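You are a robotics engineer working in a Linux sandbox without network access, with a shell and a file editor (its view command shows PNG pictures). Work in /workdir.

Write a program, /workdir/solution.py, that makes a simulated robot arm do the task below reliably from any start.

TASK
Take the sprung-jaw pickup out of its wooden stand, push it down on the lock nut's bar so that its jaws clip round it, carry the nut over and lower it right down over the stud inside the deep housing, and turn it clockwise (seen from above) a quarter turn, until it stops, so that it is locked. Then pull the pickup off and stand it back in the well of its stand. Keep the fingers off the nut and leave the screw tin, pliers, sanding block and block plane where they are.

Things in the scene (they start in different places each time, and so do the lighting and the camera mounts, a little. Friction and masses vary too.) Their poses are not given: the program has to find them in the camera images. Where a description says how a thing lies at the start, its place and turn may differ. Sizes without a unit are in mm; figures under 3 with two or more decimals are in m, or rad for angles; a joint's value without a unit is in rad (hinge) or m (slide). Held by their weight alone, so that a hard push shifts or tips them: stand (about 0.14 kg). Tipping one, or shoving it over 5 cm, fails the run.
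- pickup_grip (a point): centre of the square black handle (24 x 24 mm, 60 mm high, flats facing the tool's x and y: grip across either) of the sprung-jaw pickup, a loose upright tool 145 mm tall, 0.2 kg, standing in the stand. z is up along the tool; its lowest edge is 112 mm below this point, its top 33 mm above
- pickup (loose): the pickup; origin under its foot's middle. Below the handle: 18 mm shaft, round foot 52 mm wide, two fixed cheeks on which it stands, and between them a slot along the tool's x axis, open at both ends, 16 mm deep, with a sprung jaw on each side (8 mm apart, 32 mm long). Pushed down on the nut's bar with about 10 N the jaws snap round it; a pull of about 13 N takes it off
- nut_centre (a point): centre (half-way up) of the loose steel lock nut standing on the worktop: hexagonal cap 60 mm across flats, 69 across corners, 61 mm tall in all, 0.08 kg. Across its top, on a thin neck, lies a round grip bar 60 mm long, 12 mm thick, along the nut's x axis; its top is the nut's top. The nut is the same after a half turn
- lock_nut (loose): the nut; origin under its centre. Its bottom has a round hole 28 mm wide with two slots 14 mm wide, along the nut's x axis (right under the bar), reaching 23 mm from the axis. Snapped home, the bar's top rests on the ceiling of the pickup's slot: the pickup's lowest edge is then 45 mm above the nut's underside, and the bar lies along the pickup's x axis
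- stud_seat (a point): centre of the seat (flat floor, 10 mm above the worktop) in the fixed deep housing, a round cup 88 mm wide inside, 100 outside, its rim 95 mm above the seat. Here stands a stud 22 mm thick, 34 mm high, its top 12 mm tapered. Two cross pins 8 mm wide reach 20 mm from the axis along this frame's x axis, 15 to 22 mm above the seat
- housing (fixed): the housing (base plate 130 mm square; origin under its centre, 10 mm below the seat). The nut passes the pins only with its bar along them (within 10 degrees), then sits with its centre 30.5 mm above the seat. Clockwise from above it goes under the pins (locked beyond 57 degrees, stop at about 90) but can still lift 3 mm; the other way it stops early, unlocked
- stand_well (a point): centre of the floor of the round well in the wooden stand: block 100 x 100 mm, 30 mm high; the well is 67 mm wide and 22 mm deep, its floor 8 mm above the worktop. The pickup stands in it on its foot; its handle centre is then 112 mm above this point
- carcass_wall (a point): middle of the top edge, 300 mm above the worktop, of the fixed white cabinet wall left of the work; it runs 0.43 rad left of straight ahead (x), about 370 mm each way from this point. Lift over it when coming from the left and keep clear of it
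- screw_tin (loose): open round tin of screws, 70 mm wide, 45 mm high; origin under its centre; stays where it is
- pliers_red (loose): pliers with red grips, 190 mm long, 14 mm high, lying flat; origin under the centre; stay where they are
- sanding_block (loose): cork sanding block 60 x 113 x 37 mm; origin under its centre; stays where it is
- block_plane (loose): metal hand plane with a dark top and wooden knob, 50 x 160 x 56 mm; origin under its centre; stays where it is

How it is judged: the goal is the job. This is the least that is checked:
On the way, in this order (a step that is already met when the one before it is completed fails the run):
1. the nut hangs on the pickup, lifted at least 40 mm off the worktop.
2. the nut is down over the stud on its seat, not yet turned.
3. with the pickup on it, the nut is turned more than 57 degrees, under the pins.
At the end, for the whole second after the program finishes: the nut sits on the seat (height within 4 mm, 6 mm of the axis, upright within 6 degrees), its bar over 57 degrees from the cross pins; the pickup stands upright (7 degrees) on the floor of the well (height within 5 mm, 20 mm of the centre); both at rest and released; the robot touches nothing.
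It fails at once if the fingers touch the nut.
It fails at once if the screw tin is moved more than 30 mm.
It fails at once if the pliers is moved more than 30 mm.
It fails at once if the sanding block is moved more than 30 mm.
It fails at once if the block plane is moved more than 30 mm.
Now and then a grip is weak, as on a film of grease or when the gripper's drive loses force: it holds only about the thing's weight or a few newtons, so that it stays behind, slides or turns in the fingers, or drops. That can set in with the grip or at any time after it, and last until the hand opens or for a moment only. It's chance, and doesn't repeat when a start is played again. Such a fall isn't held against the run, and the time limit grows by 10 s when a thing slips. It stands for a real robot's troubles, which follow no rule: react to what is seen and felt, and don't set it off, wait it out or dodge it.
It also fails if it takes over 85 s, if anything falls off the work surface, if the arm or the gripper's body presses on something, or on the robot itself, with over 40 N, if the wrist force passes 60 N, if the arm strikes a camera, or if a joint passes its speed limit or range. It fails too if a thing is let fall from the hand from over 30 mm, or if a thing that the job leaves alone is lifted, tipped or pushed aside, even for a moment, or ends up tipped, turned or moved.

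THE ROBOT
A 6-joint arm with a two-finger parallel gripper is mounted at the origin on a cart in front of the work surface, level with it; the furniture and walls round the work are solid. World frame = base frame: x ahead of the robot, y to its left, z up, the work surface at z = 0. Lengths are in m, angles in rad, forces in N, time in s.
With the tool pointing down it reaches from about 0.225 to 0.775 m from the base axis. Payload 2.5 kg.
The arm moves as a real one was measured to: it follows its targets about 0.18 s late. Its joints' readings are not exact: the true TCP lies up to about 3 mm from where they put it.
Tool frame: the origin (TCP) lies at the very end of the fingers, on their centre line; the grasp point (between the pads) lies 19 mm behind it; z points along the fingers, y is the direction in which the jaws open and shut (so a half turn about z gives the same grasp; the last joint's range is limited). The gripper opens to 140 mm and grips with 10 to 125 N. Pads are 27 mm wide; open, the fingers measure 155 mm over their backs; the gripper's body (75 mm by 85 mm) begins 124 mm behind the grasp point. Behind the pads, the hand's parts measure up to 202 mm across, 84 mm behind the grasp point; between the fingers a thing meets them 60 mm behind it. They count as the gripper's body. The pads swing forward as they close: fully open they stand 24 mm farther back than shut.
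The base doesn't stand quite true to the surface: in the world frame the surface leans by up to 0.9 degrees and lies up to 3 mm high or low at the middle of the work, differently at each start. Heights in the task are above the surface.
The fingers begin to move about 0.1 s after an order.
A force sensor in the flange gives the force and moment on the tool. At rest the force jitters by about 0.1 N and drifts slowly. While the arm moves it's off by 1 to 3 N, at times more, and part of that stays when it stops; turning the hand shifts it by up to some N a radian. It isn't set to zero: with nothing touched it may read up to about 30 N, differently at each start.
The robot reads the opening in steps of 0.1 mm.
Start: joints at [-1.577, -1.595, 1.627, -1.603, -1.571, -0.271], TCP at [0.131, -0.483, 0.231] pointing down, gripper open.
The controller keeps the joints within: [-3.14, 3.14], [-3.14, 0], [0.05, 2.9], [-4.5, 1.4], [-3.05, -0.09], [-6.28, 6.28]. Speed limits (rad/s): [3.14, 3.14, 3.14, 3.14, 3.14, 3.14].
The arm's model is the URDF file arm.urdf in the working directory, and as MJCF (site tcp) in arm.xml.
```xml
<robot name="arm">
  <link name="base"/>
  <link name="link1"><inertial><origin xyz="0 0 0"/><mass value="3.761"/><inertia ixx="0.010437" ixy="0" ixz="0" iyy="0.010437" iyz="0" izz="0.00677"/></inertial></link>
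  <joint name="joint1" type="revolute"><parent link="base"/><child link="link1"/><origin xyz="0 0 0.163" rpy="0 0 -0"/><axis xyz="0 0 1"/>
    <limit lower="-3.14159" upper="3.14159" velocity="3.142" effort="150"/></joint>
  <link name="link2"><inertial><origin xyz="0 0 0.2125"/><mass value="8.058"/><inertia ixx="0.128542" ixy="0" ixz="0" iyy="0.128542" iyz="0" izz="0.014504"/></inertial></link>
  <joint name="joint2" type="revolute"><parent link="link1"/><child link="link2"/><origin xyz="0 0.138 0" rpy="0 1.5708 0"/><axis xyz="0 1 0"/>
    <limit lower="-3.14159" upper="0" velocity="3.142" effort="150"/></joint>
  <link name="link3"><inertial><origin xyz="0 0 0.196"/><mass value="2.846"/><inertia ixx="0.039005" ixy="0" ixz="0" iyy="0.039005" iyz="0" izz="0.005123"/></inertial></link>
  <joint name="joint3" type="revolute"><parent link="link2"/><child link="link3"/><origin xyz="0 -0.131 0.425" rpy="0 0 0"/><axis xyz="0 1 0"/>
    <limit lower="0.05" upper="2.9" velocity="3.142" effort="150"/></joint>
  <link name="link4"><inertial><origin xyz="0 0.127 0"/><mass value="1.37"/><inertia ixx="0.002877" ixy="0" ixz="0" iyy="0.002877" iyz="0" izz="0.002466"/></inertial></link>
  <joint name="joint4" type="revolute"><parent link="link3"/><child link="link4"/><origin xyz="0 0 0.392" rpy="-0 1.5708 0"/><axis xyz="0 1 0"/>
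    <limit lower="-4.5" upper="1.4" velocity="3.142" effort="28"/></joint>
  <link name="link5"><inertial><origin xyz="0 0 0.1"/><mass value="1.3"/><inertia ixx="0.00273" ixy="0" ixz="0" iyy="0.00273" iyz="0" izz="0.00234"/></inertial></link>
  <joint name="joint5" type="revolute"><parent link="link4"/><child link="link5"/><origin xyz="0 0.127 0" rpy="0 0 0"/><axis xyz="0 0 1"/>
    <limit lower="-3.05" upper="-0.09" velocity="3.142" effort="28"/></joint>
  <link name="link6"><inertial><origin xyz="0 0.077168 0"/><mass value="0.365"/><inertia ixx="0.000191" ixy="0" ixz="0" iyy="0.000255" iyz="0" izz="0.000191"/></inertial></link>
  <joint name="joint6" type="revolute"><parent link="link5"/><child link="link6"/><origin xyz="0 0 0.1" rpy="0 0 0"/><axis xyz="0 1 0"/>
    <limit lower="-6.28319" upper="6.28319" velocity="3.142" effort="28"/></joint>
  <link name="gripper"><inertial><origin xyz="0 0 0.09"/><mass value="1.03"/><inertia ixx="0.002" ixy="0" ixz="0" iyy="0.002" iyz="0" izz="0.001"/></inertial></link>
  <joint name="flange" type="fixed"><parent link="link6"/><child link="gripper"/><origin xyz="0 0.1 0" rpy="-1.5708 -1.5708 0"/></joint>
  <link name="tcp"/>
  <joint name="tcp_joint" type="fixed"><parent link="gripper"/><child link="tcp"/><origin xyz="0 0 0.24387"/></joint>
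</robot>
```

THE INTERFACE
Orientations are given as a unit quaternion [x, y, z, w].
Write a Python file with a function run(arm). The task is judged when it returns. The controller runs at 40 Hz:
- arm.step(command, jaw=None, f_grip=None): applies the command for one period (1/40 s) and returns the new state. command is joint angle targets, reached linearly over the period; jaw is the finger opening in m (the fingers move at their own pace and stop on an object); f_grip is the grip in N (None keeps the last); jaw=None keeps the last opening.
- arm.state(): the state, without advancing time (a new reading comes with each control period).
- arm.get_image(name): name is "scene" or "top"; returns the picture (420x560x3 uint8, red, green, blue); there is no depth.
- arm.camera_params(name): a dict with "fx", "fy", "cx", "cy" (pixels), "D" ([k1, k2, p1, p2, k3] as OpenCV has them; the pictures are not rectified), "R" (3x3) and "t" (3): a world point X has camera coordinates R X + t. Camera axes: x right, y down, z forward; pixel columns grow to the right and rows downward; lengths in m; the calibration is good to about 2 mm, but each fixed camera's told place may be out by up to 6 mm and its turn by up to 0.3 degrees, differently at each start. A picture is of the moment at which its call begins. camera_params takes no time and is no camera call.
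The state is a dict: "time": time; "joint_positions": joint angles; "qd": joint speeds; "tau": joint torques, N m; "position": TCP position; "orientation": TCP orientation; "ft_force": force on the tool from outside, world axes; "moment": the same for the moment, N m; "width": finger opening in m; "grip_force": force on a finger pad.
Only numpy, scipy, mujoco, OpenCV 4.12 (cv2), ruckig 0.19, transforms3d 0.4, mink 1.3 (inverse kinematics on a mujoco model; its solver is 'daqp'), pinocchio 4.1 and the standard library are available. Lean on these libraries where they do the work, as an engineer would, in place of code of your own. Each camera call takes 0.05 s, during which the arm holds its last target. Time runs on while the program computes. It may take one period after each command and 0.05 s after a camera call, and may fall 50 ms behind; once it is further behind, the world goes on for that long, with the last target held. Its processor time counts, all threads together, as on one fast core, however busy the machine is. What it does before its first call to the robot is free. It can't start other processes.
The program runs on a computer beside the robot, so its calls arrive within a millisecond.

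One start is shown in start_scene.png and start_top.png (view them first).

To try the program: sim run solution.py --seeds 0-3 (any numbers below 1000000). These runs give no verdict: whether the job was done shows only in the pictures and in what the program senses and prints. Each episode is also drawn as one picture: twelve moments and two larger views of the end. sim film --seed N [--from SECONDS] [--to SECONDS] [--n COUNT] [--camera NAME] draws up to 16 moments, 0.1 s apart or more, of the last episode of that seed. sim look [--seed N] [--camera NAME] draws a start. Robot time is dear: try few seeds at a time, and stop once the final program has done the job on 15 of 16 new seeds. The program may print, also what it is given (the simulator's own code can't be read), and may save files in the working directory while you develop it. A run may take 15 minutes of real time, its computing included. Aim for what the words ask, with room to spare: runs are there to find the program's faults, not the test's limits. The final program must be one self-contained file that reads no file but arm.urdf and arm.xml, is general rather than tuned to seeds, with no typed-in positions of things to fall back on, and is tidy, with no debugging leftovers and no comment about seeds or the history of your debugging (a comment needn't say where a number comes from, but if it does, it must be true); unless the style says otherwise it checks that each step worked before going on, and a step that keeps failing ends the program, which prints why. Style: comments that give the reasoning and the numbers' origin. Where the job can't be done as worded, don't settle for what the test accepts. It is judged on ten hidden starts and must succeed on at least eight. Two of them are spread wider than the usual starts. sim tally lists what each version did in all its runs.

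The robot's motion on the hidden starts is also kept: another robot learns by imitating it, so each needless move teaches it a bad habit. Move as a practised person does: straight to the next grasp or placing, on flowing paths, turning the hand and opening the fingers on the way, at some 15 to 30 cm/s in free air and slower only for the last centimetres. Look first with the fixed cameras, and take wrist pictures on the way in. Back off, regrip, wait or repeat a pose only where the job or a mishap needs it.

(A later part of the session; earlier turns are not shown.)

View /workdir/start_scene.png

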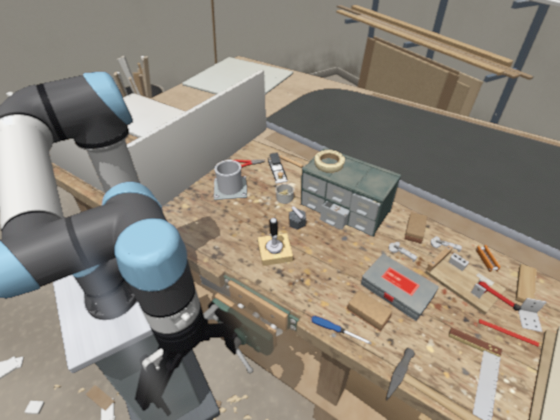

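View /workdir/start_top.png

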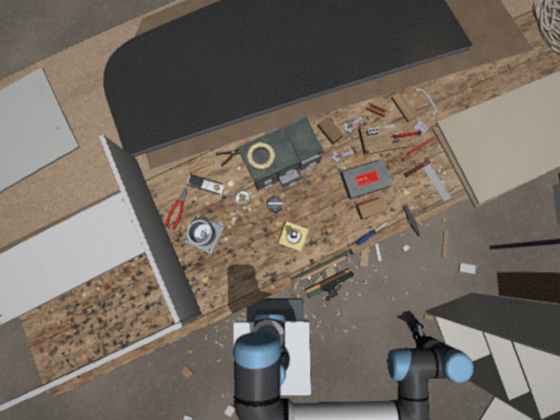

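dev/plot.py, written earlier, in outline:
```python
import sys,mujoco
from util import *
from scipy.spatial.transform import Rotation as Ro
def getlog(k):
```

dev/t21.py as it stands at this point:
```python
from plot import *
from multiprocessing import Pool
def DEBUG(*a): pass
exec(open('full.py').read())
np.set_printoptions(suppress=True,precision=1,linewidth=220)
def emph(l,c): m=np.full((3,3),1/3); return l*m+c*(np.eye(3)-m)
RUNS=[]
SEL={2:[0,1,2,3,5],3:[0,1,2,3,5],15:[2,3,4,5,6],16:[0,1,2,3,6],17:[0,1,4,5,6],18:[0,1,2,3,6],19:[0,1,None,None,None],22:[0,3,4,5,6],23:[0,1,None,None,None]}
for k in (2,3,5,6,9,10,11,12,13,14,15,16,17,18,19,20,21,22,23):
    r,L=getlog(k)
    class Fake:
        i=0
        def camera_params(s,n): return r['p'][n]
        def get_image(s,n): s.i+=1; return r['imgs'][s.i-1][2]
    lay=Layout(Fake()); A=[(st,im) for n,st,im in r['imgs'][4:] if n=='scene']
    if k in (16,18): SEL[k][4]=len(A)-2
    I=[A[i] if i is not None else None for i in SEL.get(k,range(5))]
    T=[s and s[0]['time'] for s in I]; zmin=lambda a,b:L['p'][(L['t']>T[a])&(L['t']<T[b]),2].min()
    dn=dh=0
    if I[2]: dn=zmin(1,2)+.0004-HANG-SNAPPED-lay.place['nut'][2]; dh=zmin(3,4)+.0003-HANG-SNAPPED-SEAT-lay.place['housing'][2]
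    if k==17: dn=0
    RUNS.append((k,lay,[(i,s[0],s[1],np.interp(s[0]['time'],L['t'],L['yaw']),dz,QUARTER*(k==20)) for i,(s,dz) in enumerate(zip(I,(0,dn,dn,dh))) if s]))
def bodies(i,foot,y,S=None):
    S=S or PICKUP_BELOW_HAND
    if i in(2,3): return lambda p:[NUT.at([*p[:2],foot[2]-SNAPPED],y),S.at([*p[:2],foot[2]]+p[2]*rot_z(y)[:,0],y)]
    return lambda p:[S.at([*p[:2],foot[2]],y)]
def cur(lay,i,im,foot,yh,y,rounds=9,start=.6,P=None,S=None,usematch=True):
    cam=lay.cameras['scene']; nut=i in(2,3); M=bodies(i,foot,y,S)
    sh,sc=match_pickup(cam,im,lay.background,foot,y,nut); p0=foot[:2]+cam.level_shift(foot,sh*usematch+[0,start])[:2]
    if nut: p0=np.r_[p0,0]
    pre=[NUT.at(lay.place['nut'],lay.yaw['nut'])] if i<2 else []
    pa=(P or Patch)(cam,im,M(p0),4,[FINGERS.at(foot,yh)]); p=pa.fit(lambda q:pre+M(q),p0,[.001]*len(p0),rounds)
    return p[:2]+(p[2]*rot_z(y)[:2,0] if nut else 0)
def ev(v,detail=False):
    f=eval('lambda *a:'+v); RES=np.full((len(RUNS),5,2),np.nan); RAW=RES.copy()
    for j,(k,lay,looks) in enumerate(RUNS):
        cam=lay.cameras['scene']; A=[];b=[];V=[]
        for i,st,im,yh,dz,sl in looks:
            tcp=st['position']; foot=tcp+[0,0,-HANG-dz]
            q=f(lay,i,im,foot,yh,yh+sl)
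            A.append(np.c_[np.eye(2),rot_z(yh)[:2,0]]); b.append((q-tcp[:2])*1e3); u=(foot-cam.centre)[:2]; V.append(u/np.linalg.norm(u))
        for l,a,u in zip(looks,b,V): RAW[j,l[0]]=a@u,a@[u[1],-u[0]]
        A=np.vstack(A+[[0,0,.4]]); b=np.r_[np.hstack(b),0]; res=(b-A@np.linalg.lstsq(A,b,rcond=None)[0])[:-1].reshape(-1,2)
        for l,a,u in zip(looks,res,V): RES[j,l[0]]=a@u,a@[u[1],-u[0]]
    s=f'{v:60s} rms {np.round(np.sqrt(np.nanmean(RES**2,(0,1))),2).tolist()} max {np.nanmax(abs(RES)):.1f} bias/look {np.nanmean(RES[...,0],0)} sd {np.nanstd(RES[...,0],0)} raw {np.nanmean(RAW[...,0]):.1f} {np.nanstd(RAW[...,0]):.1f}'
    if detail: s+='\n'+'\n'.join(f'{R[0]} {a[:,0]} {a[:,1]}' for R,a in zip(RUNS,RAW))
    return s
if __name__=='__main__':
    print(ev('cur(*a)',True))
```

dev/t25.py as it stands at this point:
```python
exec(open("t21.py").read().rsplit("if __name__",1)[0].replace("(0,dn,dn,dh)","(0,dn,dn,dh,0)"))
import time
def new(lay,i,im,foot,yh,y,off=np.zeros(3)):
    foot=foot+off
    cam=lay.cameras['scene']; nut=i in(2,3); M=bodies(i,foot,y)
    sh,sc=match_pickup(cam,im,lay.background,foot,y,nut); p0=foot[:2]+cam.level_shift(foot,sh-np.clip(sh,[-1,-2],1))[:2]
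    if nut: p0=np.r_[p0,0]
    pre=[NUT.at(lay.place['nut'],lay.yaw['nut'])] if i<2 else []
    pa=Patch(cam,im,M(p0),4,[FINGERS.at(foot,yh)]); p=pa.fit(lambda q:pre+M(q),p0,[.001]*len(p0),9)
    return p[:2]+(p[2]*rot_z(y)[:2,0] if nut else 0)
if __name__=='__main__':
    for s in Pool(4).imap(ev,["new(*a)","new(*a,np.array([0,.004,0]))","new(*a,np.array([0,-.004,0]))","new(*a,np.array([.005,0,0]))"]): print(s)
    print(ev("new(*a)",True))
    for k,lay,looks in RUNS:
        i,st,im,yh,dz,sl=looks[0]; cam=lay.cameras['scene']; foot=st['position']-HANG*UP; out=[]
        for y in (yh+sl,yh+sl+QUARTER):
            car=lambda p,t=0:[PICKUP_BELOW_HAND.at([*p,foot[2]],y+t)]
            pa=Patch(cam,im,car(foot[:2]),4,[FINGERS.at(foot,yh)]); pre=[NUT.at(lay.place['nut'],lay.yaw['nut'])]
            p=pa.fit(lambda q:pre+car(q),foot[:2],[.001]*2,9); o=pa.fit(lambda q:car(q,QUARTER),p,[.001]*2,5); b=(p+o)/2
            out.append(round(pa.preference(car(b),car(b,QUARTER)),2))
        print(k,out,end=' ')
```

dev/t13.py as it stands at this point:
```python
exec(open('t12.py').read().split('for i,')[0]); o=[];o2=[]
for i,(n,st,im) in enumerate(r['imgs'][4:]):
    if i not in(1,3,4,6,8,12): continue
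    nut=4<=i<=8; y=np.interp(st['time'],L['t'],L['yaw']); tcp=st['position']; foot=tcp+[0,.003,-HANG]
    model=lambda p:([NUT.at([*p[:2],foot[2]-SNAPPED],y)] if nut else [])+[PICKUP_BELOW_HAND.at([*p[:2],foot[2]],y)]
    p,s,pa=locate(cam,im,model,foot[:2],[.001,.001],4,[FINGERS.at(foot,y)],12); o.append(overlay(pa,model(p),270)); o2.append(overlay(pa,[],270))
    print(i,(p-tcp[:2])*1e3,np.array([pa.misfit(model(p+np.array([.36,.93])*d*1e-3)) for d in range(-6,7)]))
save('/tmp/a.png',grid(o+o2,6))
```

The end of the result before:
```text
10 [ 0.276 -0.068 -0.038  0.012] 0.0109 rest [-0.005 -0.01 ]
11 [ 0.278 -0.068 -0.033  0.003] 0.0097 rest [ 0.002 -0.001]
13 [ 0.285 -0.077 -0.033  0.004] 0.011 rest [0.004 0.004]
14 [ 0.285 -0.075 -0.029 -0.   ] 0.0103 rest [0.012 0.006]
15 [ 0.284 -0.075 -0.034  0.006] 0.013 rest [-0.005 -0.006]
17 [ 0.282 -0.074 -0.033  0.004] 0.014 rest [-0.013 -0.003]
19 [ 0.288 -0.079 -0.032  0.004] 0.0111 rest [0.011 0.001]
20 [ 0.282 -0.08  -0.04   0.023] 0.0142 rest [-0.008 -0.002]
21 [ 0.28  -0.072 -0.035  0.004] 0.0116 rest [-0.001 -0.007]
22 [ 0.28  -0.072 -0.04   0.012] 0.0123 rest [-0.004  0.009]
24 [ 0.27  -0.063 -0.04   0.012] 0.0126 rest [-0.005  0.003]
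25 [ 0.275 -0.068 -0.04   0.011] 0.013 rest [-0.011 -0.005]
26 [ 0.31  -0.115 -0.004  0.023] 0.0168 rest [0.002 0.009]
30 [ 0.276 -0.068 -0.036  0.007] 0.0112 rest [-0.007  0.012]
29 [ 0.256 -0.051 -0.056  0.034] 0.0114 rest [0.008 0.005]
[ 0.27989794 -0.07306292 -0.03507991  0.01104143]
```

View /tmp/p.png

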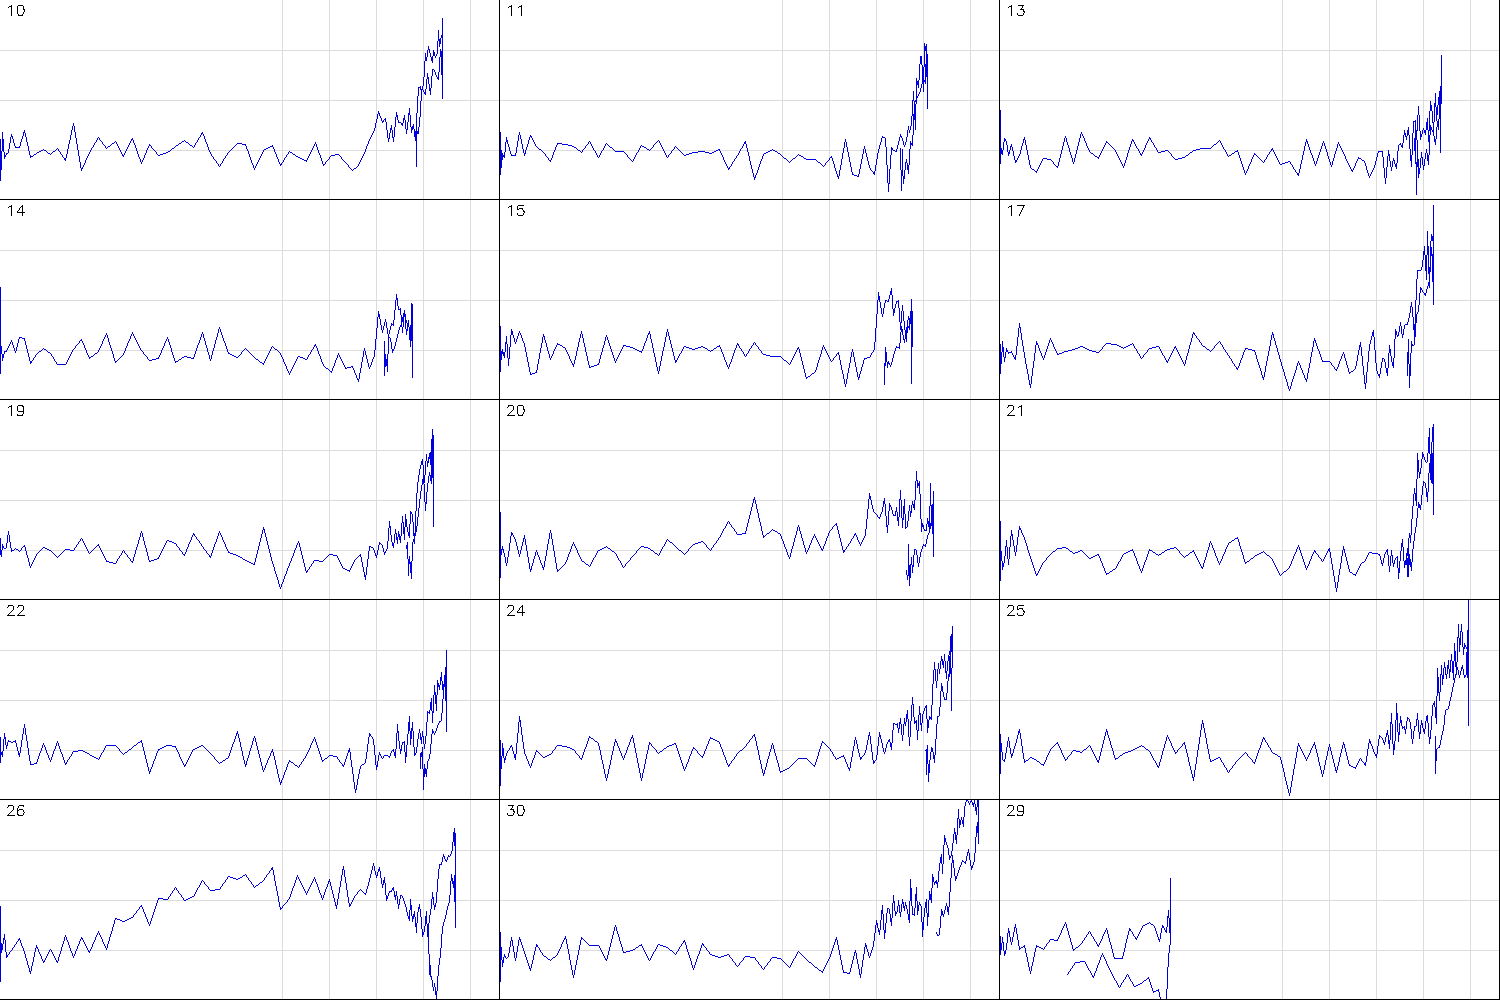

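```bash
cd /workdir/dev && export OPENBLAS_NUM_THREADS=1 && python3 - <<'E'
s=open('t21.py').read()
s=s.replace("23:[0,1,None,None,None]}","23:[0,1,None,None,None],26:[0,1,2,3,None],27:[0,1,None,None,None],29:[0,1,2,3,None]}").replace("20,21,22,23):","20,21,22,23,24,25,26,27,29,30):")
s=s.replace("T=[s and s[0]['time'] for s in I]","T=[s[0]['time'] if s else 18 for s in I]").replace("QUARTER*(k==20)","QUARTER*(k in(20,27))")
open('t21.py','w').write(s)
E
cat > t30.py <<'E'
exec(open("t21.py").read().rsplit("if __name__",1)[0].replace("(0,dn,dn,dh)","(0,dn,dn,dh,0)"))
import time
SC={}
def new(lay,i,im,foot,yh,y,off=np.zeros(3),housing=True,stand=False,S=None,rounds=9):
    foot=foot+off
    cam=lay.cameras['scene']; nut=i in(2,3); M=bodies(i,foot,y,S)
    sh,sc=match_pickup(cam,im,lay.background,foot,y,nut); p0=foot[:2]+cam.level_shift(foot,sh-np.clip(sh,[-1,-2],1))[:2]
    if nut: p0=np.r_[p0,0]
    pre=[HOUSING.at(lay.place['housing'],lay.yaw['housing'])]*housing+[STAND.at(lay.place['stand'],lay.yaw['stand'])]*stand+[NUT.at(lay.place['nut'],lay.yaw['nut'])]*(i<2)
    pa=Patch(cam,im,M(p0),4,[FINGERS.at(foot,yh)]); p=pa.fit(lambda q:pre+M(q),p0,[.001]*len(p0),rounds)
    return p[:2]+(p[2]*rot_z(y)[:2,0] if nut else 0)
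def evd(v): t=time.process_time(); s=ev(v,True).split('\n'); s[0]+=' t %.1f'%(time.process_time()-t); return s
if __name__=='__main__':
    R=Pool(4).map(evd,sys.argv[1:])
    for r in R: print(r[0])
    for rows,(k,lay,looks) in zip(list(zip(*R))[1:],RUNS):
        sc=[match_pickup(lay.cameras['scene'],im,lay.background,st['position']-(HANG+dz)*UP,yh+sl,i in(2,3))[1] for i,st,im,yh,dz,sl in looks]
        print(rows[0].split()[0].ljust(3),' | '.join(' /'.join(''.join(f'{float(x):5.1f}' for x in s.split('[')[j].split(']')[0].split()) for j in (1,2)) for s in rows[:3]),np.array(sc))
E
python3 -W ignore t30.py "new(*a,housing=False)" "new(*a)" "new(*a,stand=True)" "new(*a,stand=True,rounds=12)"
```

```text
new(*a,housing=False)                                        rms [1.2, 0.93] max 4.1 bias/look [ 0.1  0.3  0.  -0.8  0.2] sd [0.9 1.3 1.2 0.9 1.2] raw 0.6 3.4 t 4.4
new(*a)                                                      rms [1.1, 0.82] max 3.4 bias/look [-0.1 -0.1 -0.   0.   0.1] sd [0.9 1.2 1.1 1.  1.2] raw 0.8 3.4 t 5.3
new(*a,stand=True)                                           rms [1.09, 0.83] max 3.0 bias/look [ 0.1 -0.1 -0.   0.  -0.1] sd [0.9 1.3 1.  1.  1.2] raw 0.7 3.3 t 5.9
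new(*a,stand=True,rounds=12)                                 rms [1.07, 0.86] max 3.2 bias/look [ 0.1 -0.1 -0.1  0.  -0.1] sd [1.  1.2 0.9 1.  1.2] raw 0.4 3.4 t 7.4
2     1.2  2.6  2.1  0.8  5.4 / -2.5 -2.9 -2.2 -0.8 -2.7 |   1.2  0.6  1.8  2.5  5.4 / -2.5 -3.3 -3.5 -0.9 -2.7 |   1.7  0.6  1.8  2.5  5.2 / -2.7 -3.3 -3.5 -0.9 -3.0 [1.6 1.1 1.  1.5 1.7]
3     1.3  3.5  2.8  1.3  8.1 /  0.1 -2.8 -2.6 -1.5  1.6 |   1.3  3.5  2.8  1.8  8.1 /  0.1 -2.8 -2.6 -1.5  1.6 |   1.6  3.8  2.8  1.8  7.0 / -0.2 -2.8 -2.6 -1.5  1.3 [1.4 1.6 1.3 1.4 1.5]
5    -3.3 -4.1 -4.4 -6.2 -8.2 /  2.0  2.4  2.5  2.6  0.4 |  -3.3 -4.1 -4.4 -5.7 -8.2 /  2.0  2.4  2.5  2.6  0.4 |  -2.9 -4.1 -4.4 -5.7 -8.4 /  2.5  2.4  2.5  2.6  0.2 [1.6 1.5 1.3 1.4 1.7]
6     0.0  1.8  1.7 -1.6 -5.2 / -0.7 -3.5 -3.1  1.1 -4.6 |   0.0  1.8  1.7 -1.2 -5.2 / -0.7 -3.5 -3.1  1.0 -4.6 |   0.9  2.6  1.4 -1.2 -5.6 / -0.9 -3.4 -3.3  1.0 -4.5 [1.4 1.4 1.1 1.3 1.5]
9     2.3  1.7  1.0  0.2  2.9 / -0.6 -0.2  0.7  0.3  0.2 |   2.3  1.7  1.0  0.4  2.9 / -0.6 -0.2  0.7  0.2  0.2 |   2.1  0.7  0.9  0.4  2.0 / -0.7  0.2  0.8  0.2  0.4 [1.6 1.5 1.3 1.4 1.5]
10   -2.0 -3.8 -1.2 -4.2 -3.0 /  0.6  0.9  0.5  1.2 -0.4 |  -2.0 -3.8 -1.4 -0.4 -3.0 /  0.6  0.9  0.6  0.9 -0.4 |  -1.9 -3.8 -1.4 -0.4 -2.8 /  0.5  0.9  0.6  0.9 -0.2 [1.6 1.3 1.2 1.4 1.7]
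11    2.2  1.8  1.1  0.4  2.5 / -0.7 -0.1  1.0  0.3  0.1 |   2.2  1.8  1.1  0.6  2.5 / -0.7 -0.1  1.0  0.3  0.1 |   2.2  1.1  1.1  0.6  1.9 / -0.7  0.1  1.1  0.3  0.2 [1.6 1.5 1.3 1.4 1.6]
12   -1.8 -4.1 -0.7 -3.5  0.5 /  0.6 -1.4 -0.3  1.7  0.5 |  -1.8 -4.1 -0.7 -0.7  0.5 /  0.6 -1.4 -0.3  1.3  0.5 |  -1.0 -4.1 -0.7 -0.7  0.7 /  0.4 -1.4 -0.3  1.3  0.4 [1.6 1.4 1.1 1.1 1.6]
13   -2.0 -1.1 -2.4 -1.5  5.7 /  0.5 -0.8 -0.2 -1.0  4.3 |  -2.0 -1.1 -2.4 -0.9  5.7 /  0.5 -0.8 -0.2 -1.0  4.3 |  -2.1 -0.5 -2.3 -0.9  5.3 /  0.4 -0.7 -0.1 -1.0  4.3 [1.4 1.5 1.  1.2 1.4]
14    4.2  2.0  2.9  0.2  5.5 / -0.6 -2.4 -3.0 -2.3  0.1 |   4.2  2.0  2.9  0.6  5.5 / -0.6 -2.4 -3.0 -2.3  0.1 |   4.3  1.9  2.9  0.6  4.8 / -1.4 -2.4 -2.9 -2.3 -0.1 [1.5 1.3 0.8 1.4 1.7]
15    2.4  3.8  3.1  2.4  6.8 /  0.1 -1.2 -1.3  0.1 -0.4 |   2.4  3.8  3.1  4.2  6.8 /  0.1 -1.2 -1.3 -0.2 -0.4 |   2.6  3.8  3.1  4.2  6.4 /  0.2 -1.2 -1.3 -0.2 -0.5 [1.5 1.5 1.3 1.6 1.6]
16    5.0  6.0  5.7  2.7 -2.5 / -3.5 -4.0 -3.5 -4.3 -4.0 |   5.0  6.2  7.5  3.0 -2.5 / -3.5 -4.0 -3.6 -4.3 -4.0 |   4.1  6.2  7.5  3.0 -3.0 / -4.3 -4.0 -3.6 -4.3 -4.6 [1.7 1.6 1.1 1.5 1.7]
17    0.9  1.2  1.5  3.4  1.0 / -0.3  0.6 -1.2 -0.7 -0.8 |   0.9  1.0  1.4  3.8  1.0 / -0.3  0.6 -1.2 -0.7 -0.8 |   1.4  1.0  1.4  3.8  1.0 / -0.3  0.6 -1.2 -0.7 -0.7 [1.7 1.5 1.3 1.5 1.8]
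18   -1.0  0.1 -0.7 -1.9  2.7 / -0.3 -1.6 -2.1 -1.6  0.3 |  -1.0  0.1 -0.3 -0.9  2.7 / -0.3 -1.6 -2.2 -1.5  0.3 |  -1.9  0.1 -0.2 -0.9  1.8 / -0.3 -1.6 -2.2 -1.5  0.0 [1.5 1.3 1.2 1.5 1.6]
19    0.8 -1.1  nan  nan  nan /  0.8  2.2  nan  nan  nan |   0.8 -1.1  nan  nan  nan /  0.8  2.2  nan  nan  nan |   1.3 -1.1  nan  nan  nan /  0.5  2.2  nan  nan  nan [1.7 1.3]
20    5.9  3.8  4.5  0.7 -0.2 / -0.9 -4.0 -3.3 -4.0 -0.4 |   5.9  3.8  4.5  1.2 -0.2 / -0.9 -4.0 -3.3 -4.0 -0.4 |   5.6  3.8  4.5  1.2  0.2 / -0.7 -4.0 -3.3 -4.0 -0.3 [1.4 1.  1.1 1.5 1.2]
21    0.1  1.6  1.4  1.5  2.8 /  0.9  1.0  0.6  2.3  0.7 |   0.1  1.6  1.4  2.1  2.8 /  0.9  1.0  0.6  2.7  0.7 |   0.5  1.6  1.4  2.1  3.0 /  0.9  1.0  0.6  2.7  0.8 [1.6 1.5 1.2 1.2 1.6]
22   -1.7  1.2  0.2 -2.8 -0.5 / -0.3  2.1  2.2  1.6  0.2 |  -1.7  1.2  0.2 -1.1 -0.5 / -0.3  2.1  2.2  1.8  0.2 |  -1.3  1.2  0.2 -1.1 -0.7 / -0.1  2.1  2.2  1.8  0.2 [1.5 1.4 1.2 1.4 1.5]
23   -0.1  0.7  nan  nan  nan /  1.4  1.7  nan  nan  nan |  -0.1  1.4  nan  nan  nan /  1.4  1.5  nan  nan  nan |   0.2  1.4  nan  nan  nan /  1.4  1.5  nan  nan  nan [1.7 1.3]
24    2.4  8.7  3.1  3.9 12.1 / -3.7 -6.6 -5.9 -5.8  3.0 |   2.4  8.7  3.1  5.9 12.1 / -3.7 -6.6 -5.9 -6.0  3.0 |   2.3  8.7  3.3  5.9  9.1 / -3.8 -6.5 -5.8 -6.0  2.7 [1.6 1.6 1.3 1.5 1.4]
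25   -1.5 -0.8 -1.9 -2.9 -1.4 /  1.3  1.1  1.0  1.6  1.3 |  -1.5 -0.8 -1.9 -3.0 -1.4 /  1.3  1.1  1.0  1.4  1.3 |  -1.7 -0.8 -1.9 -3.0 -1.8 /  1.4  1.1  1.0  1.4  1.3 [2.  1.7 1.4 1.1 2. ]
26    1.6  3.2  3.1 -1.2  nan /  0.5  1.3  2.3  1.7  nan |   1.6  3.2  3.0  0.3  nan /  0.5  1.4  2.2  1.5  nan |   2.0  3.2  3.0  0.3  nan /  0.4  1.4  2.2  1.5  nan [1.5 1.4 1.1 1.4]
27   -0.3 -1.1  nan  nan  nan /  2.5  1.8  nan  nan  nan |  -0.3 -1.1  nan  nan  nan /  2.5  1.8  nan  nan  nan |   1.0 -1.4  nan  nan  nan /  2.6  1.8  nan  nan  nan [1.5 1.7]
29    1.6  4.7 -2.4 -0.5  nan /  0.1  6.6  2.2  2.8  nan |   1.6 -1.3 -3.3  1.6  nan /  0.1  2.1  3.8  2.8  nan |   2.3 -1.3 -3.3  1.6  nan /  0.2  2.1  3.8  2.8  nan [1.7 0.7 0.7 1.5]
30   -3.4 -9.3 -5.0 -7.3 -2.1 /  0.7  2.2  1.7  0.7  1.3 |  -3.4 -9.3 -5.0 -6.3 -2.1 /  0.7  2.2  1.7  0.7  1.3 |  -3.4 -9.4 -5.9 -6.3 -1.6 /  0.3  2.2  1.8  0.7  1.3 [1.4 1.3 1.2 1.5 1.4]
```

```bash
cd /workdir/dev && export OPENBLAS_NUM_THREADS=1 && cat > t31.py <<'E'
exec(open("t30.py").read().rsplit("if __name__",1)[0])
o=[]
for k,lay,looks in RUNS:
    if k not in (24,30): continue
    for i,st,im,yh,dz,sl in looks[:4]:
        cam=lay.cameras['scene']; foot=st['position']-(HANG+dz)*UP; q=new(lay,i,im,foot,yh,yh+sl); B=[PICKUP_BELOW_HAND.at([*q,foot[2]],yh+sl)]
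        print(k,i,round(dz*1e3,1),np.round(np.degrees(yh)))
        o.append(overlay(Patch(cam,im,B,7),B,370,480,3))
save('/tmp/a.png',grid(o,4))
E
python3 t31.py
```

View /tmp/a.png

```text
24 0 0.0 15.0
24 1 2.4 -26.0
24 2 2.4 -27.0
24 3 3.0 -31.0
30 0 0.0 -22.0
30 1 0.4 61.0
30 2 0.4 63.0
30 3 0.0 33.0
```

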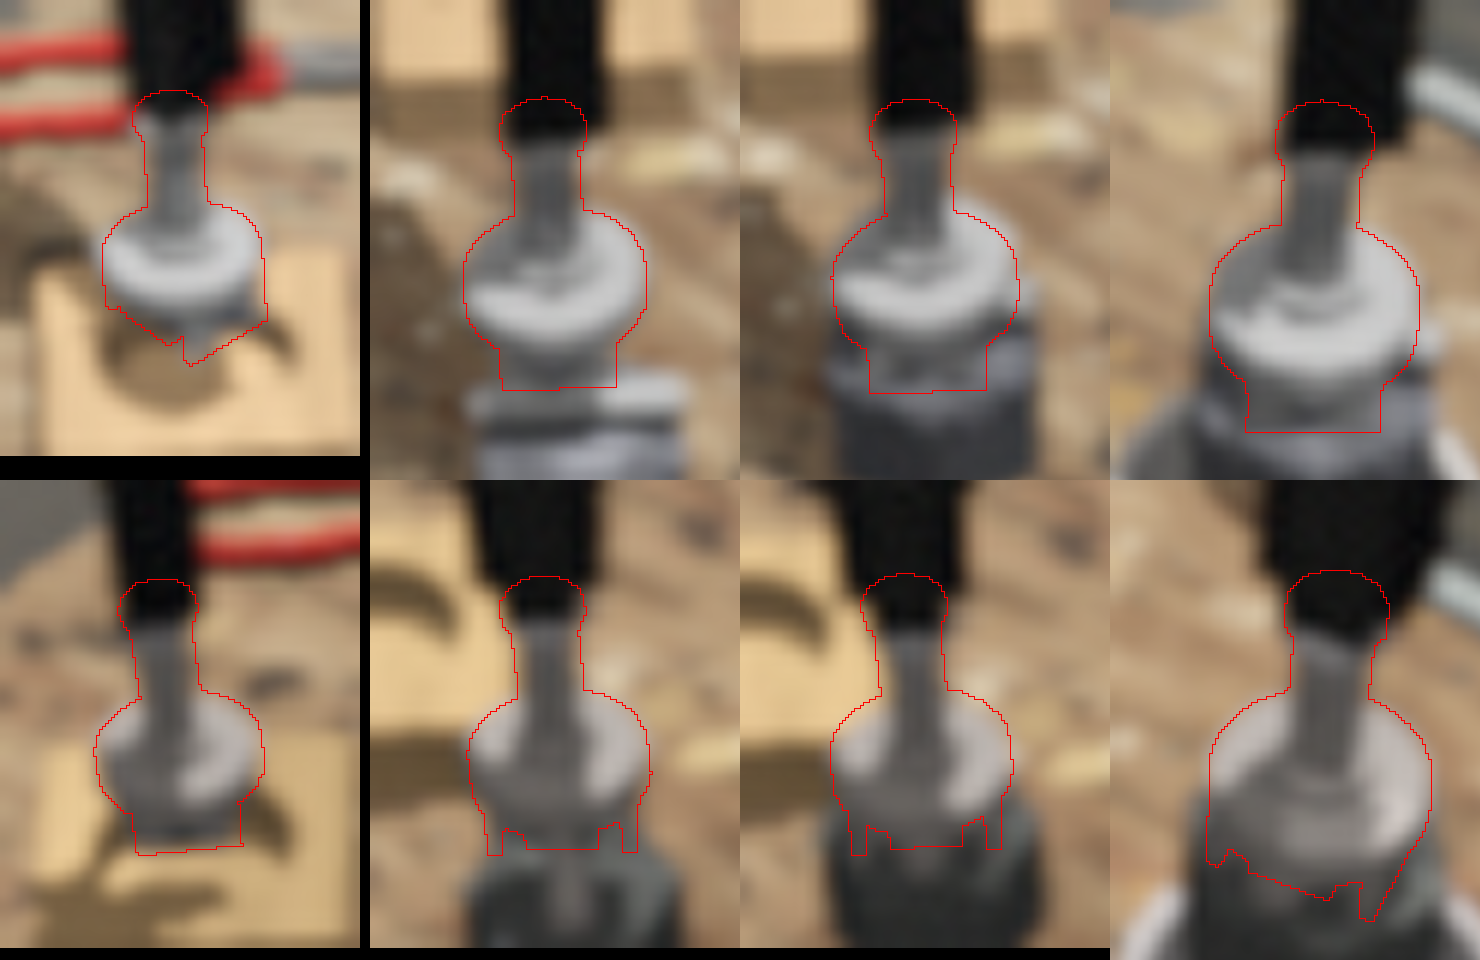

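```bash
cd /workdir/dev && export OPENBLAS_NUM_THREADS=1 && cat > t32.py <<'E'
from plot import *
from multiprocessing import Pool
def DEBUG(*a): pass
exec(open('full.py').read())
np.set_printoptions(suppress=True,precision=1,linewidth=220)
class FR:
    def __init__(s,r): s.r=r; s.i=-1
    def camera_params(s,n): return s.r['p'][n]
    def get_image(s,n): s.i+=1; return s.r['imgs'][s.i][2]
def handle(h,a,sh=0):
    B=np.vstack([turned(np.array([[h,a],[a,h]]),k*QUARTER) for k in range(4)])
    return Shape(prism(disc(0.0515),0.02,0.026),*SHAFT_PARTS,prism(B,.082,.142,sh),prism(disc(.016),.142,.145,0))
YS=np.radians(np.arange(-45,45,7.5)); KS=[10,11,12,13,14,15,16,17,18,19,20,21,22,23,24,25,26,27,28,29,30]
DATA=[]
for k in KS:
    r,L=getlog(k); lay=Layout(FR(r)); fin=[(st,im) for n,st,im in r['imgs'] if n=='scene'][-1]
    DATA.append((k,lay,np.mean([i[2] for i in r['imgs'][:3]],0,dtype=np.float32),r['imgs'][3][2],fin[1] if k not in(28,29) else None,np.interp(fin[0]['time'],L['t'],L['yaw'])))
def curve(cam,im,lay,S,stand=True):
    M=lambda p,y:[STAND.at(lay.place['stand'],lay.yaw['stand']),S.at([*p,lay.place['pickup'][2]+WELL_FLOOR],y)]
    p,_,pa=locate(cam,im,lambda p:M(p,0)[1:],lay.place['pickup'][:2],[.001,.001],2)
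    p=pa.fit(lambda q:M(q,0),p,[.001,.001])
    c=np.array([pa.misfit(M(p,y)) for y in YS]); return c-c.min()
def best(c):
    z=(c*np.exp(4j*YS)).sum(); return np.degrees(np.angle(-z))/4,abs(z)/6
def ev(v):
    S=handle(*v); out=[]; E=[]
    for k,lay,top,sc,fin,fy in DATA:
        t,s=curve(lay.cameras['top'],top,lay,S),curve(lay.cameras['scene'],sc,lay,S)
        e=np.nan
        if fin is not None: e=nearest(best(curve(lay.cameras['scene'],fin,lay,S))[0]-np.degrees(fy),0,90); E.append(e)
        out.append('%4.0f(%3.1f) %4.0f(%3.1f) %4.0f e%4.0f'%(*best(t),*best(s),best(t+s)[0],e))
    return out+['rms %.0f'%np.sqrt(np.mean(np.square(E)))]
if __name__=='__main__':
    R=Pool(4).map(ev,eval(sys.argv[1]))
    for d,row in zip(DATA+[None],zip(*R)): print('%d st%4.0f old%4.0f az%4.0f'%(d[0],np.degrees(d[1].yaw['stand']),np.degrees(d[1].yaw['pickup']),nearest(np.degrees(np.arctan2(*(d[1].place['pickup']-d[1].cameras['scene'].centre)[1::-1])),0,90)) if d else '',' | '.join(row))
E
python3 t32.py "[(.0115,.009),(.012,.0075),(.012,.009),(.012,.0075,8)]"
```

```text
10 st -12 old -22 az -29   -5(21.5)  -28(60.4)  -23 e  -0 |   -2(19.6)  -29(44.4)  -23 e  -0 |   -5(20.1)  -28(56.5)  -23 e   1 |   -2(16.2)  -23(60.8)  -20 e   3
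11 st  -7 old -45 az -19   39(8.4)   33(10.4)   35 e -11 |   37(5.2)   35(8.6)   36 e -12 |   38(9.0)  -25(8.6)  -39 e -13 |   40(5.2)   29(15.6)   31 e  -6
12 st -16 old -38 az -39  -35(6.5)  -37(74.7)  -37 e -43 |  -35(4.7)  -35(44.8)  -35 e -38 |  -32(7.2)  -37(65.8)  -36 e  32 |  -42(3.8)  -34(92.1)  -35 e -28
13 st  16 old -15 az -24   -4(20.6)  -24(15.5)  -13 e -18 |   -3(17.7)  -26(14.3)  -13 e -19 |   -1(24.3)  -25(19.3)  -11 e -19 |   -4(17.9)  -25(12.6)  -12 e  -5
14 st -20 old -22 az -26   -6(13.5)  -25(46.6)  -21 e -16 |   -8(8.6)  -25(29.6)  -21 e -21 |  -10(11.9)  -25(44.4)  -22 e  39 |   -5(12.2)  -25(18.1)  -17 e  -3
15 st  16 old -30 az -34   -6(5.6)  -32(61.1)  -30 e  17 |   -5(5.1)  -33(44.0)  -31 e  16 |   -5(8.7)  -32(63.2)  -30 e  17 |   -5(5.4)  -30(59.4)  -29 e  21
16 st  21 old  30 az -38   18(22.2)   36(11.9)   24 e  -9 |   17(17.4)   37(6.6)   22 e -11 |   19(19.1)  -44(22.4)   34 e  -9 |   15(16.4)   44(1.3)   16 e  -9
17 st -14 old -45 az -31   27(1.7)  -43(12.7)  -45 e   0 |   12(1.4)  -44(4.7)   43 e   1 |   21(2.2)  -35(33.0)  -36 e   2 |   -6(1.8)  -38(20.2)  -37 e  -3
18 st -26 old -22 az -27   -9(16.6)  -30(36.2)  -24 e -18 |   -9(11.6)  -31(24.1)  -25 e -19 |   -8(14.0)  -30(33.8)  -24 e -18 |  -10(13.0)  -24(44.1)  -21 e -19
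19 st -19 old -45 az -29   21(13.4)  -36(19.3)   43 e  -4 |   21(12.7)  -36(14.2)   39 e  -5 |   25(16.1)  -32(35.1)  -38 e  -4 |   22(4.1)  -30(24.6)  -32 e   1
20 st  -8 old -38 az -23  -45(14.6)  -27(42.7)  -31 e  17 |  -44(12.2)  -29(26.0)  -34 e  17 |  -42(12.9)  -26(40.2)  -30 e  29 |  -41(12.7)  -30(23.1)  -34 e  10
21 st -24 old   0 az -39   -1(9.0)    6(54.6)    5 e  -2 |   -4(6.6)    7(42.3)    5 e  -2 |   -2(8.2)    7(38.3)    6 e  -1 |   -4(7.3)    6(41.4)    4 e  -4
22 st  -9 old -38 az -36  -41(10.7)  -34(69.6)  -35 e  -7 |  -39(5.9)  -33(44.7)  -34 e -11 |  -22(5.0)  -33(55.9)  -32 e  21 |  -39(9.7)  -33(95.8)  -33 e  11
23 st -25 old -30 az -28  -24(1.4)  -29(45.2)  -29 e  10 |  -14(1.8)  -29(32.2)  -28 e  10 |  -14(2.7)  -30(41.7)  -29 e   9 |    2(0.6)  -28(38.9)  -28 e   5
24 st -24 old  15 az -23   12(19.6)   24(30.7)   19 e   7 |   14(12.4)   25(18.2)   20 e   8 |   15(17.8)   25(20.9)   20 e   7 |   14(14.5)   22(31.6)   19 e   8
25 st   1 old -22 az -40  -11(7.9)  -38(16.5)  -31 e  13 |   -7(5.7)  -36(13.5)  -29 e  13 |  -13(8.2)  -40(28.5)  -36 e  13 |   -7(7.3)  -29(16.6)  -23 e  14
26 st   8 old   7 az -38    8(12.2)    7(76.6)    7 e -24 |    6(9.1)    7(55.4)    7 e -22 |   10(10.4)    7(55.4)    7 e  34 |    7(5.2)    6(52.9)    6 e -22
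27 st -23 old  22 az -23   19(16.7)   23(18.7)   21 e  -1 |   20(11.5)   23(17.6)   22 e  -0 |   19(14.7)  -43(2.5)   21 e  -2 |   20(12.8)   21(14.2)   20 e   4
28 st  20 old   0 az -41    8(11.8)    5(63.1)    6 e nan |    4(9.5)    5(53.4)    4 e nan |    9(14.6)    4(33.8)    6 e nan |    9(8.0)    6(45.8)    6 e nan
29 st   5 old   7 az -42   -2(18.5)    4(70.6)    2 e nan |   -4(12.4)    4(42.9)    2 e nan |   -3(18.2)    4(39.1)    2 e nan |   -4(16.4)    7(38.7)    4 e nan
30 st -26 old -22 az -19   -9(14.2)  -24(53.6)  -21 e  -2 |  -10(12.2)  -26(38.6)  -23 e  -1 |  -12(14.7)  -26(46.8)  -23 e   4 |  -12(14.2)  -18(51.7)  -17 e   1
 rms 15 | rms 15 | rms 19 | rms 12
```

```bash
cd /workdir/dev && export OPENBLAS_NUM_THREADS=1 && cat > t33.py <<'E'
exec(open("t32.py").read().rsplit("if __name__",1)[0])
def cyl(d): return Shape(prism(disc(0.0515),0.02,0.026),*SHAFT_PARTS,prism(ring(d/2,16),.082,.142,0),prism(disc(.016),.142,.145,0))
def width(cam,im,lay,tcp=None):
    z=lay.place['pickup'][2]+WELL_FLOOR
    M=lambda p:[STAND.at(lay.place['stand'],lay.yaw['stand']),cyl(p[2]).at([*p[:2],z],0)]
    p,_,pa=locate(cam,im,lambda p:M(np.r_[p,.026])[1:],lay.place['pickup'][:2],[.001,.001],2)
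    return pa.fit(M,np.r_[p,.026],[.001,.001,.002],16)[2]*1e3
R=[]
for k,lay,top,sc,fin,fy in DATA:
    cam=lay.cameras['scene']; az=np.degrees(np.arctan2(*(lay.place['pickup']-cam.centre)[1::-1])); azt=np.degrees(np.arctan2(*(lay.place['pickup']-lay.cameras['top'].centre)[1::-1]))
    R.append((k,abs(nearest(np.degrees(fy)-az,0,90)),width(cam,fin,lay) if fin is not None else np.nan,width(cam,sc,lay),nearest(az,0,90),width(lay.cameras['top'],top,lay),nearest(azt,0,90),np.degrees(lay.yaw['pickup']),np.degrees(lay.yaw['stand'])))
print('log finalθ finalw | initial w, az | top w, az | est stand'); R=np.array(R); print(R[np.argsort(R[:,1])]); print(lay.cameras['top'].centre)
o=[]
for k,lay,top,sc,fin,fy in DATA:
    c=[]
    for n,im in(('top',top),('scene',sc)):
        cam=lay.cameras[n]; u,v=cam.project(lay.place['pickup']+.11*UP); s=8
        c.append(cv2.warpAffine(np.float32(im),np.array([[1/s,0,u-100/s],[0,1/s,v-100/s]]),(200,200),flags=cv2.INTER_LANCZOS4|cv2.WARP_INVERSE_MAP))
    c=255*(np.clip(np.vstack(c),0,255)/255)**.6; cv2.putText(c,str(k),(3,15),0,.5,(255,0,0)); o.append(c)
save('/tmp/a.png',grid(o,7))
E
python3 t33.py
```

View /tmp/a.png

```text
log finalθ finalw | initial w, az | top w, az | est stand
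[[ 27.    0.8  21.2  27.3 -23.2  27.6 -31.8  22.5 -22.6]
 [ 19.    2.2  24.4  26.  -28.8  29.5 -43.1 -45.  -19. ]
 [ 28.    4.2   nan  27.9 -41.   29.3 -43.1   0.   20.5]
 [ 17.    5.4  25.5  26.2 -31.1  32.6 -41.  -45.  -14.2]
 [ 10.    5.8  25.4  24.2 -28.6  32.3 -33.8 -22.5 -12.4]
 [ 24.    8.   24.4  28.3 -23.2  29.8 -27.3  15.  -23.7]
 [ 11.   10.6  23.7  27.  -19.4  27.  -18.9 -45.   -7.4]
 [ 25.   12.3  25.   26.2 -40.1  25.2 -24.9 -22.5   1. ]
 [ 15.   14.7  26.   24.5 -33.6  30.2 -10.8 -30.   16.1]
 [ 13.   16.5  25.1  25.2 -24.1  27.6 -32.4 -15.   16.1]
 [ 12.   17.   26.9  23.1 -38.8  29.6  31.3 -37.5 -15.8]
 [ 18.   17.8  23.9  22.3 -27.   28.1 -38.5 -22.5 -26.1]
 [ 22.   25.   26.9  22.4 -35.8  27.8 -44.  -37.5  -8.9]
 [ 26.   25.8  27.2  28.8 -38.3  29.9 -26.3   7.5   8.5]
 [ 14.   28.5  27.4  24.2 -25.8  27.6 -33.2 -22.5 -19.9]
 [ 29.   31.2   nan  28.7 -42.3  26.3  41.6   7.5   5.4]
 [ 16.   32.3  29.5  26.4 -37.5  28.5 -13.1  30.   21. ]
 [ 23.   34.8  28.3  23.4 -27.6  31.8   2.3 -30.  -25. ]
 [ 20.   35.8  27.   24.9 -22.7  27.9 -29.  -37.5  -7.6]
 [ 30.   40.5  28.1  21.7 -19.   27.  -21.  -22.5 -25.9]
 [ 21.   41.4  28.7  28.7 -39.   27.8 -15.4   0.  -24.1]]
[ 0.4 -0.1  1.5]
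```

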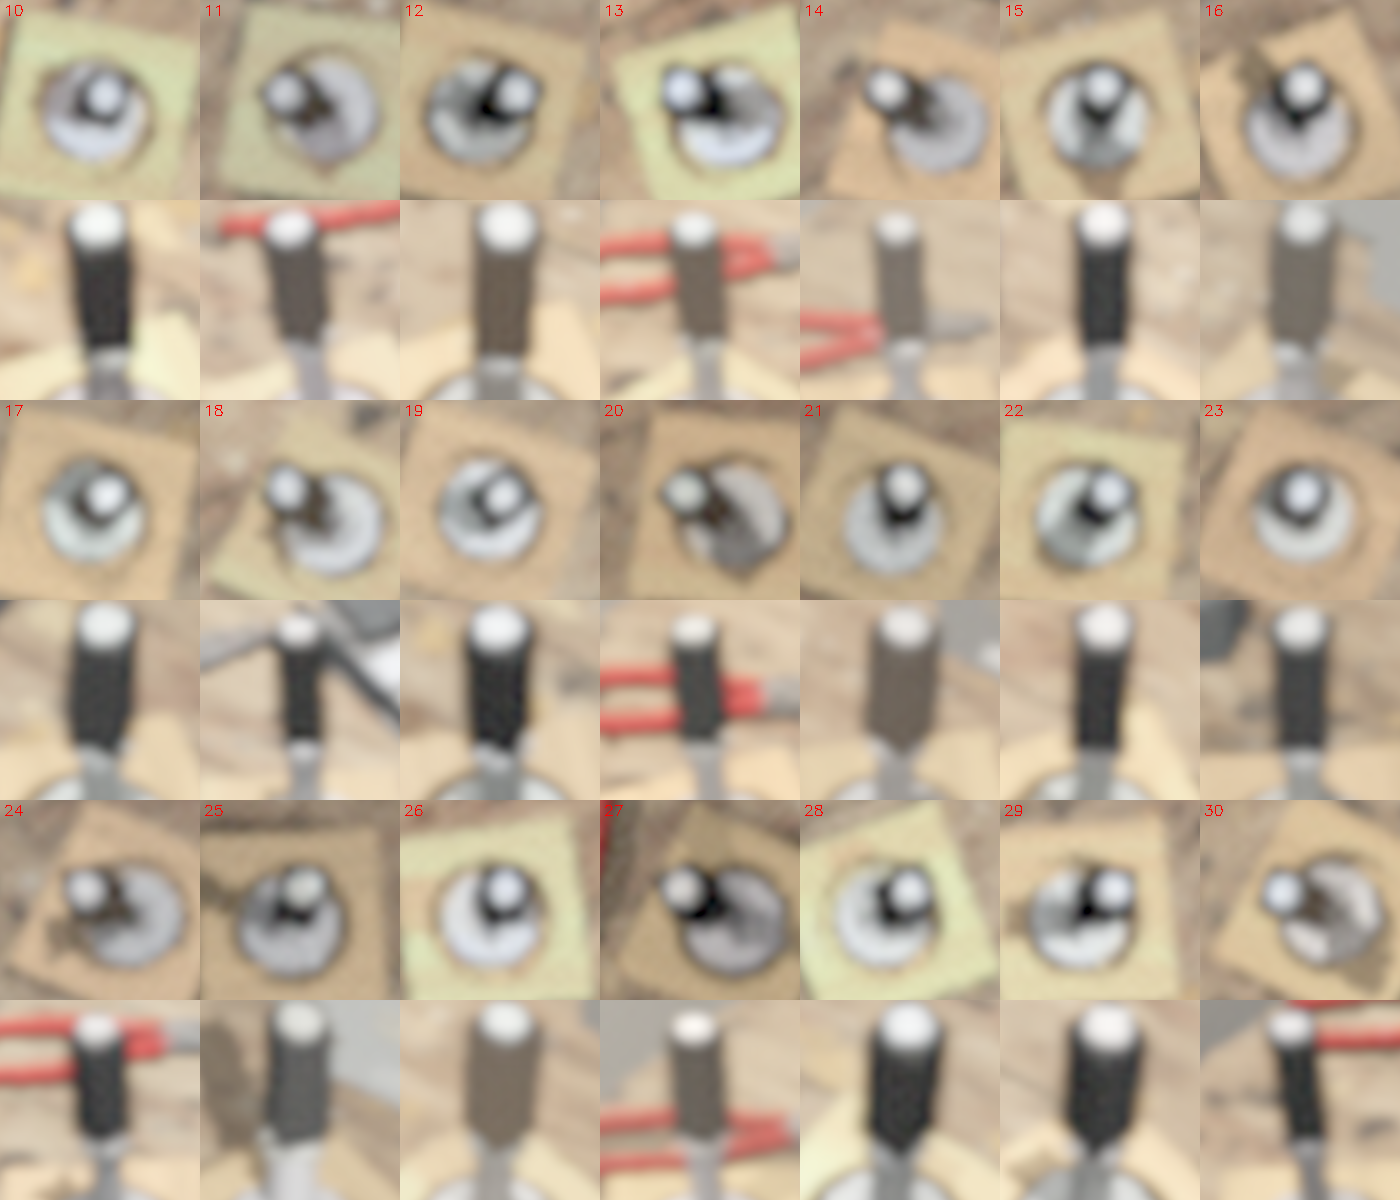

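```bash
cd /workdir/dev && cat > e3_body.py <<'E'
def DEBUG(*a): pass
def run(arm):
    global GRIP
    j=Job(arm); h=j.hand
    h.travel(j.rest[:2],j.grasp_yaw,j.rest[2]+HANG,over=j.rest[2]+.17)
    def cl(tag):
        w=h.close(); h.wait(.1); print(tag,round(np.degrees(h.yaw)),round(w*1e3,1),round(h.state['width']*1e3,1),'Mz',round(h.wrench(True)[5],2)); return h.state['width']
    def re(d,tag,op=.04):
        h.open(op)
        if d: h.travel(h.xy,h.yaw+np.radians(d),h.z)
        return cl(tag)
    w=cl('first')
    if w>.0235:
        GRIP=120; h.wait(.4); print('  hard',h.state['width']*1e3); GRIP=10; h.wait(.4); print('  soft',h.state['width']*1e3); GRIP=50; h.wait(.2); print('  normal',h.state['width']*1e3)
        w=re(0,'again')
    if w>.0235: w=re(15,'+15')
    if w>.0235: w=re(-30,'-30')
    for d in (10,-15,20,-25,30,-35,40):
        if w>.0235 or h.state['time']>30: break
        w=re(d,f'skew {d}')
        if w>.0235:
            w=re(0,'   again')
            if w>.0235: w=re(-d,'   back')
E
cat full.py e3_body.py > e3.py; cd /workdir; sim run dev/e3.py --seeds 103
```

```text
seed 103: ran (28.02 s, 0.33 s of it while the program computed)
  peaks (forces smoothed over 0.04 s; joint_speed as a share of its limit): {'wrist_N': 5.87, 'joint_speed': 0.43}
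  printed:
    first 0 26.5 26.5 Mz 0.1
      hard 23.828
      soft 23.68
      normal 22.791999999999998
    again 0 22.8 22.8 Mz 0.12
    skew 10 10 24.7 24.7 Mz 0.11
       again 10 24.3 24.3 Mz 0.12
       back 0 22.9 22.9 Mz 0.12
    skew -15 -15 26.5 26.5 Mz 0.12
       again -15 26.3 26.3 Mz 0.09
       back 0 22.9 22.9 Mz 0.09
    skew 20 20 27.4 27.4 Mz 0.1
       again 20 22.9 22.9 Mz 0.1
    skew -25 -5 28.6 28.6 Mz 0.1
       again -5 28.6 28.6 Mz 0.09
       back 20 22.9 22.9 Mz 0.09
    skew 30 50 29.6 29.6 Mz 0.06
       again 50 29.5 29.5 Mz 0.09
       back 20 22.9 22.9 Mz 0.11
    skew -35 -15 30.2 30.2 Mz 0.11
       again -15 30.2 30.2 Mz 0.12
       back 20 22.9 22.9 Mz 0.09
    skew 40 60 30.6 30.6 Mz 0.05
       again 60 30.6 30.6 Mz 0.06
       back 20 22.9 22.9 Mz 0.11
seed 103 drawn, picture: /workdir/pics/film_49_103.png
1 run
```

```bash
cd /workdir/dev && export OPENBLAS_NUM_THREADS=1 && cat > t34.py <<'E'
from plot import *
np.set_printoptions(suppress=True,precision=0,linewidth=220)
for k in (2,3,5,6,9,10,11,12,13,14,15,16,17,18,19,20,21,22,23,24,25,26,30,29):
    r,L=getlog(k); t=L['t']; z=L['p'][:,2]; dy=np.diff(L['cy'],prepend=L['cy'][0]); qd=np.array([s['qd'][5] for s in r['log']]); tau=L['tau'][:,5]
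    s=(dy<-1e-4)&(z<.17)&(z>.135)&(t>10); i=np.flatnonzero(s); i=max(np.split(i,np.flatnonzero(np.diff(i)>1)+1),key=len); i=np.arange(i[0],i[-1]+6)
    a=np.degrees(L['yaw'][i[0]]-L['yaw'][i])
    tw=np.array([np.trapezoid(tau[j-3:j+1])/3-.21*(qd[j]-qd[j-3])/.075 for j in i])
    print('%2d early %4.0f %4.0f |'%(k,tw[a<78].min()*1e3,tw[a<78].max()*1e3),''.join('%4.0f'%(np.interp(x,np.maximum.accumulate(a),tw)*1e3) if x<a.max() else '' for x in range(78,106,1)))
print(' '*20,''.join('%4d'%x for x in range(78,106)))
E
python3 t34.py
```

```text
 2 early  -46    6 |  -14 -23 -19 -13  -6   4   6   9  18  57  83 103 115 126 135 138 156 165 175 181 200 202 219 237 258 259 289 339
 3 early  -44   10 |  -12 -18 -17 -11 -12  -4  -0  -2  12  24  25  58  85 103 115 119 136 149 161 169 178 191 203 219 239 237 252 275
 5 early  -48   10 |  -12 -10   3  15  21  26  29  30  38  28  33  38  63  92 109
 6 early  -42   12 |   16  22  26  34  44  50  47  47  49  50  53  48  50  72  88  99 106 117 127 137 149
 9 early  -42    2 |  -24 -27 -14  -4 -11 -11 -12  -7  -0  10  38  85
10 early  -40   -0 |  -20 -10   3  13  16  12  10  23  28  28  30  28  61  85  98 105 134
11 early  -45    4 |  -24 -20 -18 -18 -11 -16 -17  -1   9  13  31  51  93
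12 early  -45   -5 |  -23 -18  -7   6   9   6  19  31  38  49
13 early  -47    3 |  -22 -22 -22 -21 -23 -26 -21 -11   5  17   8  26  22  23  34  48
14 early  -41    1 |  -25 -21 -12  -2  10  10  17  37  36  43
15 early  -39    3 |  -23 -19  -9   8  25  34  42  41  36  35
16 early  -42    2 |  -17 -14 -18 -18 -12 -12  -8  -8 -13  -7  -7  12   6  25  42  73
17 early  -43   -5 |  -19 -17 -15 -21 -23 -14  -6  14  21  28  38  54  84 101 122
18 early  -45    5 |  -18 -15 -22 -22 -20 -16 -12  -3  -8  -1  36  73  95 102 129
19 early  -42   10 |  -18 -18 -18 -13  -5   4  13  13  20  23  29  43  83  92 117
20 early  -41    7 |    8  17  26  24  31  34  38  38  43  33  41  62  46  29  63
21 early  -48    4 |  -20 -17 -17 -17 -15 -11 -10 -13  -4  -4  24  64  87  98 118
22 early  -43    4 |  -24 -13 -11 -16 -13  -9  -5  10   6   8  18   6  15  17  41  51  75 103
23 early  -42    2 |  -19 -15 -11 -14 -12  -8   6   8   7  11   7  24  66  85 112
24 early  -43    2 |   -5  -7 -13 -13  -2   2  13  26  24  28  35  29  32  40  35  72  85  94 122
25 early  -47    1 |  -17 -13 -14 -10   3   9  13  24  27  26  24  27  24  29  25  45  67  79  85  89 108 122
26 early  -26   52 |   52  55  58  64  64  56  56  52  52  43  39  33  33  26  37  51  77  95 107
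30 early  -45    3 |  -15 -14 -10   5  19  29  37  42  44  42  48  48  40  38  53  69  81 100  99 110 127 134 151 162
29 early  -25   40 | 
                       78  79  80  81  82  83  84  85  86  87  88  89  90  91  92  93  94  95  96  97  98  99 100 101 102 103 104 105
```

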